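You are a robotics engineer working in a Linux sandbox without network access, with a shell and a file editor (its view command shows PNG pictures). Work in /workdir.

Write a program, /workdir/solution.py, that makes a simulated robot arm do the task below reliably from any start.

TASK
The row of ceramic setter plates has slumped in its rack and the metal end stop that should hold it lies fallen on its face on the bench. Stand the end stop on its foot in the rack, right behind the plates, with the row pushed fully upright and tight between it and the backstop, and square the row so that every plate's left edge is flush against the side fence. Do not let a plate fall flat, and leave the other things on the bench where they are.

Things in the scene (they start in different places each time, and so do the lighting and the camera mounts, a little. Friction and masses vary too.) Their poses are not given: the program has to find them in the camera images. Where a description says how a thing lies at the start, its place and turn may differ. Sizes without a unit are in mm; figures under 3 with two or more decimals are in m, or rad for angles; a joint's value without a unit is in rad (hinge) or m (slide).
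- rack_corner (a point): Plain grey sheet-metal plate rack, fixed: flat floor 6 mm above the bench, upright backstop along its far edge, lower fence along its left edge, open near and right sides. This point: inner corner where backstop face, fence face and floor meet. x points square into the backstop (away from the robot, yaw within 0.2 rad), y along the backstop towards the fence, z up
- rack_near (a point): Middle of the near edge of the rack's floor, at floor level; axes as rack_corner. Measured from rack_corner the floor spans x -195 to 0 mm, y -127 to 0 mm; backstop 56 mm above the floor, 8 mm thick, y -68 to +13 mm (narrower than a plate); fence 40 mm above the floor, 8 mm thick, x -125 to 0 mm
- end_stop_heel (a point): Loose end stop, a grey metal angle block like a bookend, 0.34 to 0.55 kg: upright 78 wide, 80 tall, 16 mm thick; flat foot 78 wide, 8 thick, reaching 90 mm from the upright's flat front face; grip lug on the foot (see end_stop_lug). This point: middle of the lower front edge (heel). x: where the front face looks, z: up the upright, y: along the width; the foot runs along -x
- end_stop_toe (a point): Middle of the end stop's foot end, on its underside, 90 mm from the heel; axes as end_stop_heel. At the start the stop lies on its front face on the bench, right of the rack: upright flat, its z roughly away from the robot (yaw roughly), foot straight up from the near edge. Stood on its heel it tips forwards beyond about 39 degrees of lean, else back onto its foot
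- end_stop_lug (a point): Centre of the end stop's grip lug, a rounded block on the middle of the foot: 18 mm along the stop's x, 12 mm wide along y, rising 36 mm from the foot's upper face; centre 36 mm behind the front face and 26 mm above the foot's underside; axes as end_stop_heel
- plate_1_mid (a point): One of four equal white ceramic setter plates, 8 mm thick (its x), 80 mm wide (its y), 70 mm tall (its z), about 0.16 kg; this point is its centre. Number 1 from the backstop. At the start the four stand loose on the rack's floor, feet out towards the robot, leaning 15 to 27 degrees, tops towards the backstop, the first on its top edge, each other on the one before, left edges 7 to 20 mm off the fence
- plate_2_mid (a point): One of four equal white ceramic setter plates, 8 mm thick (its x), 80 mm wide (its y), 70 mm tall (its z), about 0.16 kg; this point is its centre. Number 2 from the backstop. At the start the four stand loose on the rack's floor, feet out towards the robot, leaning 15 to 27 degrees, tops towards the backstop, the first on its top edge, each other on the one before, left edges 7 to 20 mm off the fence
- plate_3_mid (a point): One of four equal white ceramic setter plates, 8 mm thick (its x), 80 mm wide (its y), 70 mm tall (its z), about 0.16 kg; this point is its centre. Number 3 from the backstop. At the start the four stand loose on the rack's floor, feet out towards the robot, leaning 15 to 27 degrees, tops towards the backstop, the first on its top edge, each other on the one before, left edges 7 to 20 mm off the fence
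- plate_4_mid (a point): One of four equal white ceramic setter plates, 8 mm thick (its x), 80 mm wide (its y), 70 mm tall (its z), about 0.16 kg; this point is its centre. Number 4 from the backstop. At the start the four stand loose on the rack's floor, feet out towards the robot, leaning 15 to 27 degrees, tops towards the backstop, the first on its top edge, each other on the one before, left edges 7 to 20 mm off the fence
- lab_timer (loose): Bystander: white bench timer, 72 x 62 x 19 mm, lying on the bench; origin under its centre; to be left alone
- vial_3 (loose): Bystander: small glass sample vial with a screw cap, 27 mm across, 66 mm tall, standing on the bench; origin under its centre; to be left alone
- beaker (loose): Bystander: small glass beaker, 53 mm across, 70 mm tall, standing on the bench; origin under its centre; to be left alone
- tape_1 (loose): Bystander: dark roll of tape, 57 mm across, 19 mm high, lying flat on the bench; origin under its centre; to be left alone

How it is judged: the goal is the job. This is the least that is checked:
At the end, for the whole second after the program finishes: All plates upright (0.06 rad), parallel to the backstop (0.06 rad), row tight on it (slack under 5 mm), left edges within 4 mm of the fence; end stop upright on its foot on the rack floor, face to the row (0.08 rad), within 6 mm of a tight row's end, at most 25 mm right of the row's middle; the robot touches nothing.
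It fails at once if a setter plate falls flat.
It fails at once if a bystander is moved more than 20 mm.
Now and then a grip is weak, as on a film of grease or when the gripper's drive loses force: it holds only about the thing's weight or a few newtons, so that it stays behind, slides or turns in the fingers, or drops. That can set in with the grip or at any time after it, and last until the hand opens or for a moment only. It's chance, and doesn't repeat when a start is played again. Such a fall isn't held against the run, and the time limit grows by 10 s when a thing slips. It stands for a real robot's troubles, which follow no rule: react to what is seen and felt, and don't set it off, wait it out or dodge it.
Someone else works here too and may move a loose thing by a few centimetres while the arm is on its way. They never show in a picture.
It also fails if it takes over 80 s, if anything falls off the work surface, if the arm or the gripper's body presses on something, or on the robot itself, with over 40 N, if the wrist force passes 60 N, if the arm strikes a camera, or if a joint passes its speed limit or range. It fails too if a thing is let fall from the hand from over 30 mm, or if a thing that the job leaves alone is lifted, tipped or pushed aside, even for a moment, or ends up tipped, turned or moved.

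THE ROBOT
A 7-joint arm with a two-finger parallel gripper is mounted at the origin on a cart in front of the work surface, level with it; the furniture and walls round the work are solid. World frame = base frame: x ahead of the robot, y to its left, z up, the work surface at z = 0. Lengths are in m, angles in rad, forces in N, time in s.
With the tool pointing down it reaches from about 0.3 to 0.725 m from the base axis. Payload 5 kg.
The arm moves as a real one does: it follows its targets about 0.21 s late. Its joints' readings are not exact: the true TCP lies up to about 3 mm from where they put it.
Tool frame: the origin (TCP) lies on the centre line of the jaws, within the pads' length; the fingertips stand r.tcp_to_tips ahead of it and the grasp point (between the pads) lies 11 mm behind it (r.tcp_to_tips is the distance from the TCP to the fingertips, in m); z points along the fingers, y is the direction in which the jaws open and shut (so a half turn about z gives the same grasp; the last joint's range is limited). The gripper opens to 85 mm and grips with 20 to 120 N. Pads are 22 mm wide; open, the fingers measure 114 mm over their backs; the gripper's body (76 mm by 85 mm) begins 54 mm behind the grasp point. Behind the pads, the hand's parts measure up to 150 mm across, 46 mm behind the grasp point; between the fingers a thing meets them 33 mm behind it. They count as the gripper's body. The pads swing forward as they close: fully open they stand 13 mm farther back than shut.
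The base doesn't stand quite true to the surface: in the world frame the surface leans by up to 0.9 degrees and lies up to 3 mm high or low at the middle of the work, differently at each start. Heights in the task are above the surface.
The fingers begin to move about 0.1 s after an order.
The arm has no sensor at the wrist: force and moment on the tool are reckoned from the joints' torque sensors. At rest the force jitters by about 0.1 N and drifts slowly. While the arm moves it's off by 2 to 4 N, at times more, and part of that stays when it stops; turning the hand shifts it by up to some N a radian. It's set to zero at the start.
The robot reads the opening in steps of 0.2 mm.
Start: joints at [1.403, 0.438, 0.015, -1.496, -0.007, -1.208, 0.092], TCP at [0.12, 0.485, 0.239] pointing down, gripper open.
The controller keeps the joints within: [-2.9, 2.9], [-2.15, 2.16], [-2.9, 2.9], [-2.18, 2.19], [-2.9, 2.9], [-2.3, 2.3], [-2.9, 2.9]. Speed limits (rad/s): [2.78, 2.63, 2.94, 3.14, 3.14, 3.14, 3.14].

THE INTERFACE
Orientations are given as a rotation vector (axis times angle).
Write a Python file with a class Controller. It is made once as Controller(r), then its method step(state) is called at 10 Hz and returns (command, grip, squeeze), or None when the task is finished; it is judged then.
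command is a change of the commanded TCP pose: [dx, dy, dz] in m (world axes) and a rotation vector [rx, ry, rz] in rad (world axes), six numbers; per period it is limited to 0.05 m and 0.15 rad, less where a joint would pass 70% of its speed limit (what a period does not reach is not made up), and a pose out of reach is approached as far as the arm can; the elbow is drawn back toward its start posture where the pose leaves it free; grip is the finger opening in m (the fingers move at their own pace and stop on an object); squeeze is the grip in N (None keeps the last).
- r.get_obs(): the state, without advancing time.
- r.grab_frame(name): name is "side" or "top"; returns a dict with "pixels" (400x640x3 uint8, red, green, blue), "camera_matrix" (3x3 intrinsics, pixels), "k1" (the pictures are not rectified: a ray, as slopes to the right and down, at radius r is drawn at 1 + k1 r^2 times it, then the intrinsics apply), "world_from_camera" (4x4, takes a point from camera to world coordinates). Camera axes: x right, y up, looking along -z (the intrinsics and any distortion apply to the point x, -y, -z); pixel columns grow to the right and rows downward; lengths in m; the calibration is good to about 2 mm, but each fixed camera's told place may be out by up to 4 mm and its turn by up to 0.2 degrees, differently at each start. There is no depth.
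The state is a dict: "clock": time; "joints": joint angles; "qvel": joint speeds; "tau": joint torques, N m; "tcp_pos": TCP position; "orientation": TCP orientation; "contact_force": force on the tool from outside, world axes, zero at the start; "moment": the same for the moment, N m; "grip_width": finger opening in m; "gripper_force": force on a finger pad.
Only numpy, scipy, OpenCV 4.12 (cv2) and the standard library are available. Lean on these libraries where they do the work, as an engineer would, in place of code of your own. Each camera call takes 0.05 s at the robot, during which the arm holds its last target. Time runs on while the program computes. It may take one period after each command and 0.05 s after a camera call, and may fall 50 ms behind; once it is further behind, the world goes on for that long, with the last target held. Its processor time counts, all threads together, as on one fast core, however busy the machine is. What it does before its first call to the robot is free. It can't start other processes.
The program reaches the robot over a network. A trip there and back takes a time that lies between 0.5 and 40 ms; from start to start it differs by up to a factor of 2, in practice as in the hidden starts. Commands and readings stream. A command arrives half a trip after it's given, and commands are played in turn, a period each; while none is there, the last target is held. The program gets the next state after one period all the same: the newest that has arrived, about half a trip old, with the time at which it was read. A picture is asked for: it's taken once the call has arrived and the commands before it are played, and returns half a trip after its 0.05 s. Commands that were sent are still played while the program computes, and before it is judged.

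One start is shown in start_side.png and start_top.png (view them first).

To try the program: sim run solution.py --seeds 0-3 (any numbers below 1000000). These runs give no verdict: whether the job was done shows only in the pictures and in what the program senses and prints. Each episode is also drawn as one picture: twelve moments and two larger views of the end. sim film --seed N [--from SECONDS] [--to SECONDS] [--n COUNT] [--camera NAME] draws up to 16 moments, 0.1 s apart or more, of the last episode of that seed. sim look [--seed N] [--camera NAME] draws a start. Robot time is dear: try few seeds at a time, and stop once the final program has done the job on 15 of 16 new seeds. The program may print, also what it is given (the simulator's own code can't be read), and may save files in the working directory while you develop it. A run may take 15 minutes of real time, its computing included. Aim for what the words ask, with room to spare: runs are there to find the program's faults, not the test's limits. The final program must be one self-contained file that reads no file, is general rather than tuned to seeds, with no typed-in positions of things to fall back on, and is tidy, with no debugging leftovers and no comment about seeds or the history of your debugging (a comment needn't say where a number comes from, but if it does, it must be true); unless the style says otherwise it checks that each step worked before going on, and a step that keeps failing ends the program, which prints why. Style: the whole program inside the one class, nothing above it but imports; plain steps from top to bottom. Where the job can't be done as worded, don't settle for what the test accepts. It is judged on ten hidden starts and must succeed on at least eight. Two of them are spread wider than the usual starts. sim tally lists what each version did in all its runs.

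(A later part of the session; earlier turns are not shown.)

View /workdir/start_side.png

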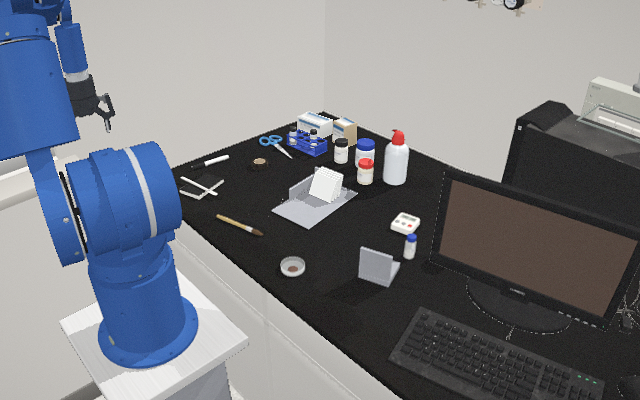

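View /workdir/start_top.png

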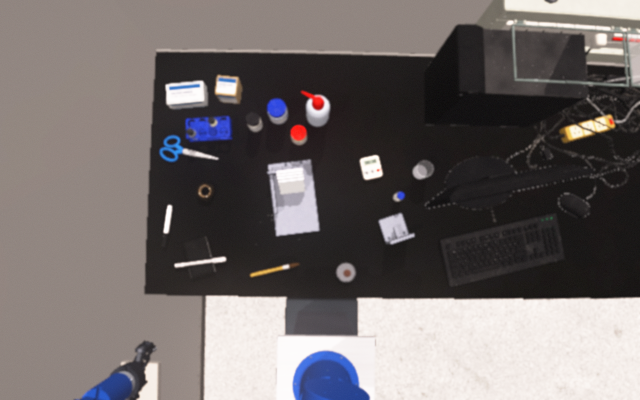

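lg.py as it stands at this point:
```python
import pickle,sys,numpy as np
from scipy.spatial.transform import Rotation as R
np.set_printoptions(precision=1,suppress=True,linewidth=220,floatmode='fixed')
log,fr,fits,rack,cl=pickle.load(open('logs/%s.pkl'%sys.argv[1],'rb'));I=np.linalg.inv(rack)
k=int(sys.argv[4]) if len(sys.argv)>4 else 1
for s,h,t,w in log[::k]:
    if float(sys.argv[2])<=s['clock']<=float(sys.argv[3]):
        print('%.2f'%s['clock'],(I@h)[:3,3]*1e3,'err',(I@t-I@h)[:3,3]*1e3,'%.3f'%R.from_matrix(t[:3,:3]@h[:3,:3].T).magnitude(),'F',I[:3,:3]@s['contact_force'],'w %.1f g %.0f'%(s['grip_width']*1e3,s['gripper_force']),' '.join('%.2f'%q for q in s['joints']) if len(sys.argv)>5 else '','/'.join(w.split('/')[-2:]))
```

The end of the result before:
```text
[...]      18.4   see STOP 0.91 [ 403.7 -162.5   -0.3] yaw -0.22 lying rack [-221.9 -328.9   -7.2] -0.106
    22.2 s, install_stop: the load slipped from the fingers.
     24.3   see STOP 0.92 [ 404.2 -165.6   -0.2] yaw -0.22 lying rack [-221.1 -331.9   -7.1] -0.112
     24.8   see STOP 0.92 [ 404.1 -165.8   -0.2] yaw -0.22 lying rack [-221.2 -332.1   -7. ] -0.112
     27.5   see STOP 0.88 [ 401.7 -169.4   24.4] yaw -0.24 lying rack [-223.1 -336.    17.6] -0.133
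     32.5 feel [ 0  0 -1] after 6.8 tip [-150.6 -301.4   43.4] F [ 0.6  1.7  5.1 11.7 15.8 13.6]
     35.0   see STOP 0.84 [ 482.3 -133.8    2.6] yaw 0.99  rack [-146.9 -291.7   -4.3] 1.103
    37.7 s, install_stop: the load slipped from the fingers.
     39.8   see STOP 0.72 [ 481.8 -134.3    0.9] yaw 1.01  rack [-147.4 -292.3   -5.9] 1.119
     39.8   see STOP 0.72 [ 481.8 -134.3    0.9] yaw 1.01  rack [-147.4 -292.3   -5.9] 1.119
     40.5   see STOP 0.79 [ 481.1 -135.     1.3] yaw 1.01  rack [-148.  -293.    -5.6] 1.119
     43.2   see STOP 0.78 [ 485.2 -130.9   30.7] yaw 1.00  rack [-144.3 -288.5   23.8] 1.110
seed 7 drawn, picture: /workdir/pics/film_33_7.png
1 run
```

```bash
cd /workdir; python3 lg.py 0.47453 3.6 12.8 2; echo; python3 lg.py 0.47453 20 22.6; echo;python3 lg.py 0.47453 36.7 38; echo; python3 lg.py 0.47453 42 47
```

View /workdir/z.png

```text
3.66 [-80.9 -46.8  94.9] err [  6.2  -3.2 -57.9] 0.011 F [-1.3 -2.7  1.7] w 36.0 g 0  rake_plate_clear/move
3.86 [-74.9 -47.1  59.3] err [  3.0  -2.9 -39.3] 0.008 F [-0.9 -2.2  0.6] w 36.0 g 0  rake_plate_clear/move
4.06 [-72.5 -48.7  29.5] err [ 3.7 -1.3 -9.9] 0.001 F [-1.3 -1.8  0.4] w 36.0 g 0  rake_plate_clear/move
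4.26 [-70.9 -49.8  22.1] err [ 9.8 -0.2 -3.7] 0.001 F [-1.3 -3.4  0.3] w 36.0 g 0  rake_plate_clear/move
4.46 [-66.2 -50.3  20.0] err [13.9  0.3 -2.9] 0.002 F [ 0.2 -1.2  0.2] w 36.0 g 0  rake_plate_clear/move
4.66 [-55.4 -49.2  18.7] err [ 8.8 -0.8 -2.5] 0.006 F [-1.2 -1.1 -0.2] w 36.0 g 0  rake_plate_clear/move
4.86 [-49.2 -49.7  17.1] err [ 2.0 -0.3 -3.1] 0.003 F [-3.3 -1.6  5.2] w 36.0 g 2  rake_plate_clear/move
5.06 [-46.6 -49.7  16.2] err [-4.2 -0.3 -8.2] 0.002 F [-4.0 -3.2  6.8] w 36.0 g 2  rake_plate_clear/move
5.26 [-47.2 -48.9  12.9] err [-3.7 -1.1 -4.9] 0.003 F [-2.5 -2.4  3.0] w 36.0 g 1  feel/wait
5.46 [-50.8 -49.3   8.7] err [-0.0 -0.7 -1.5] 0.001 F [ 0.2 -1.9 -0.1] w 36.0 g 0  feel/feel
5.66 [-50.9 -49.4   7.8] err [-0.0 -0.6 -1.3] 0.001 F [-0.3 -2.6  0.2] w 36.0 g 0  feel/feel
5.86 [-51.0 -49.9   6.9] err [ 0.1 -0.1 -1.2] 0.001 F [-0.3 -1.2  0.7] w 36.0 g 0  feel/feel
6.06 [-51.0 -49.7   6.2] err [ 0.1 -0.3 -1.3] 0.001 F [-0.5 -1.9  1.0] w 36.0 g 0  feel/feel
6.26 [-50.9 -49.7   5.5] err [ 0.0 -0.3 -1.5] 0.001 F [-0.5 -1.6  0.8] w 36.0 g 0  feel/feel
6.46 [-50.8 -49.7   4.9] err [-0.1 -0.3 -1.7] 0.001 F [-0.8 -2.1  2.0] w 36.0 g 0  feel/feel
6.66 [-50.7 -49.6   4.4] err [-0.2 -0.4 -2.0] 0.002 F [ 0.4 -1.8  3.0] w 36.0 g 0  feel/feel
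6.86 [-50.5 -49.5   4.0] err [-0.3 -0.5 -2.3] 0.002 F [ 0.5 -1.8  2.0] w 36.0 g 0  feel/feel
7.06 [-50.3 -49.4   3.5] err [-0.5 -0.6 -2.7] 0.003 F [-0.2 -2.6  1.5] w 36.0 g 0  feel/feel
7.26 [-50.4 -49.4   2.6] err [-0.5 -0.6 -2.6] 0.003 F [-0.2 -2.0  1.9] w 36.0 g 0  feel/feel
7.46 [-50.6 -49.6   1.0] err [-0.2 -0.4 -1.8] 0.002 F [-2.7 -0.6  9.4] w 36.0 g 4  feel/feel
7.66 [-50.5 -49.6   0.8] err [-0.3 -0.4  0.1] 0.002 F [-6.9 -0.7 19.2] w 36.0 g 9  feel/wait
7.86 [-50.6 -49.6   0.6] err [-2.3 -0.4  4.3] 0.002 F [-9.0  0.2 27.1] w 36.0 g 12  rake_plate_clear/move
8.06 [-50.8 -49.8   0.5] err [-2.0 -0.2  4.4] 0.002 F [ 1.1  4.8 30.3] w 36.0 g 15  rake_plate_clear/settle
8.26 [-51.9 -50.2   1.0] err [-0.9  0.2  3.9] 0.002 F [ 7.1 -0.4  9.4] w 36.0 g 5  rake_plate_clear/settle
8.46 [-52.4 -50.2   1.0] err [-0.5  0.2  3.9] 0.003 F [ 7.6 -2.8  8.9] w 36.0 g 4  rake_plate_clear/settle
8.66 [-52.5 -50.3   1.0] err [-0.3  0.3  3.9] 0.003 F [ 7.2 -2.3  9.5] w 36.0 g 5  rake_plate_clear/settle
8.86 [-52.5 -50.3   1.0] err [-0.3  0.3  3.9] 0.003 F [ 7.8 -2.1  9.1] w 36.0 g 4  rake_plate_clear/settle
9.06 [-52.6 -50.3   1.0] err [-0.3  0.3  3.9] 0.003 F [ 7.7 -1.8  8.2] w 36.0 g 4  settle/move
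9.26 [-53.9 -50.2   1.9] err [1.0 0.2 3.0] 0.002 F [-1.6 -3.1 -0.6] w 36.0 g 0  rake_plate_clear/settle
9.46 [-52.6 -49.2   7.6] err [-1.4 -1.5 -2.7] 0.004 F [-1.3 -2.2  1.5] w 36.0 g 0  rake_plate_clear/move
9.66 [-53.2 -49.5   9.1] err [-4.4 -3.0 -4.2] 0.004 F [-0.9 -2.1  1.7] w 36.0 g 0  rake_plate_clear/move
9.86 [-57.6 -51.5   8.4] err [-5.7 -4.0 -3.6] 0.003 F [ 0.1 -2.5  1.2] w 36.0 g 0  rake_plate_clear/move
10.06 [-61.9 -53.5   8.6] err [-8.8 -5.9 -3.8] 0.003 F [ 0.5 -1.5  1.4] w 36.0 g 0  rake_plate_clear/move
10.26 [-67.5 -55.7   8.5] err [-12.0  -8.3  -3.8] 0.004 F [-0.8 -1.3  1.1] w 36.0 g 0  rake_plate_clear/move
10.46 [-75.2 -61.1   8.6] err [-13.7  -7.9  -4.0] 0.004 F [-0.7 -0.6  0.9] w 36.0 g 0  rake_plate_clear/move
10.66 [-84.2 -66.0   9.0] err [-14.3  -8.0  -4.4] 0.003 F [ 0.2 -2.0  1.8] w 36.0 g 0  rake_plate_clear/move
10.86 [-93.8 -70.5   9.0] err [-13.9  -8.4  -4.5] 0.003 F [-1.0 -2.5  0.1] w 36.0 g 0  rake_plate_clear/move
11.06 [-103.1  -75.7    9.0] err [-12.8  -7.5  -4.5] 0.003 F [-0.6 -2.1 -0.1] w 36.0 g 0  rake_plate_clear/move
11.26 [-111.7  -80.2    9.0] err [-10.8  -6.5  -4.5] 0.003 F [ 0.1 -3.2  0.3] w 36.0 g 0  rake_plate_clear/move
11.46 [-119.1  -84.1    9.0] err [-8.1 -5.0 -4.5] 0.003 F [ 1.0 -2.8 -0.2] w 36.0 g 0  rake_plate_clear/move
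11.66 [-124.8  -87.1    8.9] err [-4.8 -3.3 -4.5] 0.003 F [ 0.2 -2.3  0.9] w 36.0 g 0  rake_plate_clear/move
11.86 [-128.3  -89.0    8.9] err [-0.9 -1.6 -1.0] 0.003 F [-1.4 -1.7 -0.0] w 36.0 g 0  rake_plate_clear/move
12.06 [-129.0  -89.5   10.0] err [ 3.1 -1.0 18.3] 0.005 F [-0.7 -3.3 -0.1] w 36.0 g 0  rake_plate_clear/move
12.26 [-131.2  -91.2   20.4] err [ 7.3  0.7 20.5] 0.004 F [ 0.1 -2.6 -0.8] w 36.0 g 0  rake_plate_clear/move
12.46 [-124.0  -89.1   40.5] err [ 0.2 -1.5  0.4] 0.010 F [-0.6 -3.1  1.4] w 36.0 g 0  rake_plate_clear/wait
12.77 [-124.4  -89.7   44.9] err [ 0.5 -0.8 -3.9] 0.004 F [0.1 0.1 1.1] w 36.0 g 0  back_out/wait

20.00 [-184.6 -337.3   21.7] err [-6.5  5.1 -3.4] 0.006 F [-1.3 -2.4  0.6] w 45.0 g 0  grip_stop/settle
20.10 [-184.9 -337.2   20.7] err [-6.2  5.1 -2.4] 0.006 F [ 0.4 -1.9  0.2] w 45.0 g 0  grip_stop/settle
20.20 [-185.3 -337.1   19.9] err [-5.8  5.0 -1.6] 0.005 F [ 0.0 -2.0  1.2] w 45.0 g 0  grip_stop/settle
20.30 [-185.8 -337.0   19.1] err [-5.3  4.9 -0.8] 0.004 F [ 0.7 -1.6 -0.3] w 45.0 g 0  grip_stop/settle
20.40 [-186.2 -337.0   18.4] err [-4.9  4.9 -0.1] 0.003 F [-0.3 -2.7 -0.2] w 45.0 g 0  grip_stop/settle
20.50 [-186.2 -337.0   18.6] err [-5.0  4.8 -0.3] 0.003 F [ 0.0 -2.7  0.9] w 45.0 g 0  grip_stop/settle
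20.60 [-185.4 -337.1   19.7] err [-5.7  4.9 -1.4] 0.005 F [-0.3 -2.6  0.9] w 45.0 g 0  grip_stop/settle
20.70 [-184.8 -337.2   20.6] err [-1.6  1.3 -0.6] 0.002 F [-0.8 -2.9  0.5] w 45.0 g 0  settle/move
20.80 [-184.7 -337.2   20.8] err [-4.9  3.7 -2.0] 0.005 F [-0.8 -2.8  0.8] w 45.0 g 0  settle/move
20.90 [-185.2 -336.8   20.6] err [-5.9  4.6 -2.2] 0.007 F [-0.4 -2.3  0.6] w 45.0 g 0  settle/move
21.00 [-187.1 -335.9   19.9] err [-4.0  3.8 -1.6] 0.005 F [-1.2 -1.8  0.7] w 45.0 g 0  grip_stop/settle
21.10 [-189.7 -335.2   19.2] err [-1.4  3.1 -0.9] 0.004 F [-2.1 -2.7 -0.1] w 45.0 g 0  grip_stop/settle
21.20 [-190.9 -334.6   18.9] err [-0.2  2.4 -0.6] 0.004 F [-0.3 -4.1  1.7] w 45.0 g 0  set_jaws/wait
21.30 [-191.0 -333.7   18.8] err [-0.1  1.6 -0.5] 0.003 F [-1.1 -3.0  0.6] w 45.0 g 0  set_jaws/wait
21.40 [-190.8 -332.8   18.7] err [-0.3  0.7 -0.4] 0.002 F [ 0.1 -3.2  0.8] w 33.0 g 0  set_jaws/wait
21.50 [-190.8 -332.0   18.6] err [-0.3 -0.2 -0.3] 0.001 F [-0.4 -2.2  0.5] w 18.0 g 0  set_jaws/wait
21.60 [-190.6 -331.5   18.8] err [-0.5 -0.6 -0.5] 0.002 F [-1.0 -3.2  2.8] w 11.2 g 32  set_jaws/wait
21.70 [-190.6 -330.7   18.8] err [-0.5 -1.4  3.2] 0.003 F [-0.3 -3.1  2.1] w 11.2 g 32  lift/move
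21.80 [-190.5 -330.6   18.8] err [-0.6 -1.6 12.2] 0.004 F [-0.6 -2.1  1.6] w 11.2 g 32  lift/move
21.90 [-190.2 -331.0   19.4] err [-0.9 -1.2 20.4] 0.003 F [ 0.4 -2.4 -3.0] w 11.2 g 31  lift/move
22.00 [-189.1 -332.0   23.0] err [-2.0 -0.2 20.5] 0.006 F [ 0.8 -2.3 -3.0] w 11.1 g 29  lift/move
22.10 [-191.6 -332.0   30.2] err [ 0.5 -0.2 13.3] 0.001 F [-0.4 -1.2 -3.3] w 10.7 g 29  check_hold/wait
22.20 [-192.5 -332.0   37.4] err [ 1.4 -0.2  6.1] 0.001 F [-1.9 -0.6  0.6] w 1.3 g 0  back_out/wait
22.30 [-191.6 -332.1   42.0] err [ 0.5 -0.0  1.5] 0.002 F [-0.2 -3.1  0.3] w 0.0 g 0  back_out/wait
22.40 [-190.9 -332.2   43.3] err [-0.2  0.0  0.2] 0.002 F [ 0.4 -2.9  0.7] w 0.0 g 0  back_out/wait
22.50 [-191.2 -332.0   43.2] err [ 0.1 -0.1  0.3] 0.001 F [ 0.4 -2.8  0.5] w 0.0 g 0  set_jaws/wait
22.60 [-191.3 -332.1   43.1] err [ 0.1 -0.1  0.4] 0.000 F [-0.1 -2.4  0.2] w 0.0 g 0  set_jaws/wait

36.77 [-163.6 -326.3   16.1] err [-0.4  0.6 -1.4] 0.002 F [ 0.2 -0.8  0.4] w 33.0 g 0  set_jaws/wait
36.87 [-163.8 -325.9   15.8] err [-0.3  0.3 -1.0] 0.001 F [-1.3 -1.1 -0.4] w 18.0 g 0  set_jaws/wait
36.97 [-163.8 -325.8   15.6] err [-0.2  0.2 -0.9] 0.001 F [ 1.8 -1.2 22.5] w 11.1 g 34  set_jaws/wait
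37.07 [-163.8 -325.8   15.6] err [-0.2  0.2  3.3] 0.001 F [ 2.4 -1.4 17.5] w 11.1 g 33  lift/move
37.17 [-164.2 -325.7   15.3] err [ 0.2  0.1 13.5] 0.001 F [ 0.8 -0.9  0.5] w 11.7 g 12  lift/move
37.27 [-164.3 -325.7   15.4] err [ 0.3  0.1 23.5] 0.001 F [ 1.1 -1.2 -1.2] w 11.7 g 10  lift/move
37.37 [-167.4 -324.8   16.2] err [ 3.3 -0.8 26.8] 0.008 F [ 1.1 -0.4 -0.2] w 11.7 g 10  lift/move
37.47 [-168.8 -324.4   23.4] err [ 4.7 -1.2 19.6] 0.012 F [-1.3  0.1 -1.5] w 11.7 g 8  check_hold/wait
37.57 [-165.2 -325.5   34.4] err [ 1.1 -0.2  8.6] 0.003 F [-0.2 -0.7 -1.5] w 11.1 g 5  check_hold/wait
37.67 [-162.7 -326.2   41.5] err [-1.3  0.6  1.5] 0.005 F [ 1.3 -1.3  0.3] w 0.2 g 0  back_out/wait
37.77 [-163.1 -326.1   43.2] err [-0.9  0.4 -0.2] 0.004 F [ 0.2 -0.4 -1.3] w 0.0 g 0  back_out/wait
37.87 [-163.7 -325.6   43.3] err [-0.4 -0.1 -0.3] 0.002 F [ 0.0 -0.9 -0.9] w 0.0 g 0  back_out/wait
37.97 [-163.7 -325.7   43.5] err [-0.4  0.0 -0.5] 0.001 F [ 0.1 -0.7 -1.0] w 0.0 g 0  set_jaws/wait

42.00 [-164.3 -327.4   14.8] err [-0.3  0.1 -1.4] 0.001 F [ 0.0 -1.2 -1.1] w 45.0 g 0  set_jaws/wait
42.10 [-163.9 -327.3   14.8] err [-0.7  0.1 -1.4] 0.002 F [-0.2 -1.8 -0.9] w 33.0 g 0  set_jaws/wait
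42.20 [-163.9 -327.1   14.5] err [-0.7 -0.1 -1.1] 0.002 F [ 0.1 -1.5 -1.0] w 18.0 g 0  set_jaws/wait
42.30 [-163.8 -327.1   14.4] err [-0.8 -0.1 -1.0] 0.002 F [-2.1 -4.6 21.9] w 11.1 g 34  set_jaws/wait
42.40 [-163.9 -327.1   14.3] err [-0.7 -0.2  3.4] 0.002 F [-2.3 -5.0 21.8] w 11.1 g 34  lift/move
42.50 [-163.8 -327.1   14.3] err [-0.7 -0.2 13.9] 0.002 F [-2.6 -6.2 21.7] w 11.1 g 34  lift/move
42.60 [-163.8 -327.0   14.3] err [-0.8 -0.2 24.3] 0.002 F [-2.4 -7.4 21.7] w 11.1 g 34  lift/move
42.70 [-165.0 -325.9   15.2] err [ 0.5 -1.3 27.8] 0.004 F [-0.9 -2.2 -4.4] w 11.1 g 31  lift/move
42.80 [-168.7 -323.1   21.2] err [ 4.1 -4.2 21.8] 0.014 F [-0.8 -1.6 -4.7] w 11.1 g 31  check_hold/wait
42.90 [-166.2 -322.3   31.8] err [ 1.7 -4.9 11.2] 0.010 F [-1.0 -0.4 -4.0] w 9.6 g 81  check_hold/wait
43.00 [-162.8 -324.1   40.2] err [-1.8 -3.1  2.8] 0.007 F [-0.1 -0.5 -2.3] w 9.6 g 81  check_hold/wait
43.10 [-163.2 -325.9   42.7] err [-1.4 -1.4  0.3] 0.005 F [-0.3  0.1 -2.7] w 9.6 g 81  check_hold/wait
43.20 [-164.4 -326.2   42.8] err [ 0.2 -0.9  0.2] 0.008 F [-1.1  0.4 -3.6] w 9.6 g 81  carry/move
43.42 [-164.0 -326.5   43.2] err [ 1.3 -0.1 -0.2] 0.033 F [-0.5 -0.9 -3.9] w 9.6 g 81  carry/move
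43.52 [-163.9 -326.9   43.4] err [ 3.3  1.6 -0.4] 0.071 F [-1.4 -1.1 -4.1] w 9.6 g 81  carry/move
43.62 [-163.9 -327.5   43.8] err [ 6.0  5.1 -0.8] 0.115 F [-2.1  0.4 -5.1] w 9.6 g 81  carry/move
43.72 [-163.2 -327.3   44.6] err [ 8.6 10.0 -1.6] 0.160 F [ 0.2 -0.2 -3.5] w 9.6 g 81  carry/move
43.82 [-162.2 -324.9   45.6] err [11.1 15.7 -2.6] 0.199 F [-1.7 -1.7 -3.7] w 9.6 g 81  carry/move
43.92 [-158.7 -322.1   46.7] err [11.1 24.8 -3.7] 0.233 F [ 0.8 -0.9 -4.3] w 9.6 g 81  carry/move
44.02 [-155.4 -317.0   47.1] err [11.1 35.5 -4.1] 0.260 F [-1.0 -2.0 -2.3] w 9.6 g 81  carry/move
44.12 [-151.6 -309.0   47.1] err [10.3 47.4 -4.1] 0.279 F [-0.2 -1.5 -4.3] w 9.6 g 81  carry/move
44.22 [-146.6 -297.7   47.5] err [ 7.9 59.4 -4.5] 0.290 F [-0.2 -2.8 -4.0] w 9.6 g 81  carry/move
44.32 [-141.3 -282.4   48.3] err [ 4.5 70.2 -5.3] 0.293 F [ 0.1 -2.7 -3.1] w 9.6 g 81  carry/move
44.42 [-136.9 -263.0   48.9] err [ 1.7 78.3 -5.9] 0.286 F [ 0.1 -2.0 -4.9] w 9.6 g 81  carry/move
44.52 [-134.7 -239.9   48.8] err [ 0.5 82.6 -5.8] 0.272 F [ 0.4 -3.6 -2.4] w 9.6 g 81  carry/move
44.62 [-135.0 -214.3   47.8] err [ 1.4 82.7 -4.8] 0.249 F [-1.1 -1.8 -2.4] w 9.6 g 81  carry/move
44.72 [-136.7 -187.8   46.5] err [ 3.4 78.3 -3.5] 0.219 F [-0.6 -2.5 -4.2] w 9.6 g 81  carry/move
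44.82 [-135.1 -161.0   46.5] err [ 2.0 68.6 -3.5] 0.183 F [-1.2 -2.2 -3.3] w 9.6 g 81  carry/move
44.92 [-132.5 -135.8   46.9] err [-0.5 54.1 -3.9] 0.142 F [-1.2 -1.4 -3.3] w 9.6 g 81  carry/move
45.02 [-130.2 -113.7   47.1] err [-2.8 35.7 -4.1] 0.097 F [ 1.2 -2.2 -3.2] w 9.6 g 81  carry/move
45.12 [-130.6  -95.9   46.8] err [-2.2 18.4 -4.1] 0.056 F [-1.5 -0.9 -4.0] w 9.6 g 81  set_stop_in_rack/move
45.22 [-131.1  -83.7   46.4] err [-1.0  7.7 -4.6] 0.028 F [-0.4 -2.7 -5.1] w 9.6 g 81  set_stop_in_rack/move
45.32 [-131.0  -79.2   46.6] err [-0.1  5.7 -6.2] 0.015 F [ 0.6 -0.9 -2.6] w 9.6 g 81  set_stop_in_rack/move
45.42 [-130.3  -80.7   47.0] err [ 0.5 10.3 -8.4] 0.009 F [ 0.0 -1.6 -2.0] w 9.6 g 81  set_stop_in_rack/move
45.52 [-130.6  -78.9   45.4] err [ 2.3 12.0 -8.9] 0.007 F [ 0.2 -1.9 -4.3] w 9.6 g 81  set_stop_in_rack/move
45.62 [-131.6  -73.2   42.1] err [ 4.9 10.1 -7.7] 0.001 F [ 0.4 -2.7 -2.6] w 9.6 g 81  set_stop_in_rack/move
45.72 [-131.7  -69.0   39.0] err [ 6.5  9.4 -6.7] 0.005 F [-0.7 -0.7 -4.9] w 9.6 g 81  set_stop_in_rack/move
45.82 [-130.2  -66.8   36.8] err [ 6.3 10.3 -6.2] 0.005 F [-0.9 -4.0 -3.2] w 9.6 g 81  set_stop_in_rack/move
45.92 [-127.6  -64.0   34.9] err [ 4.7  9.9 -5.7] 0.002 F [-0.8 -3.1 -4.0] w 9.6 g 81  set_stop_in_rack/move
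46.02 [-125.8  -60.5   32.9] err [ 3.6  7.9 -4.6] 0.001 F [-1.4 -1.8 -3.6] w 9.6 g 81  set_stop_in_rack/move
46.12 [-124.1  -57.3   31.3] err [ 2.1  5.3 -3.3] 0.001 F [-3.8 -4.9 21.3] w 9.6 g 85  set_stop_in_rack/move
46.22 [-121.6  -55.4   31.3] err [-0.4  3.4 -3.3] 0.003 F [-4.4 -5.6 24.3] w 9.6 g 85  feel/wait
46.32 [-120.3  -54.3   31.2] err [-1.7  2.3 -3.2] 0.005 F [-10.1  -6.5  51.0] w 9.6 g 88  feel/wait
```

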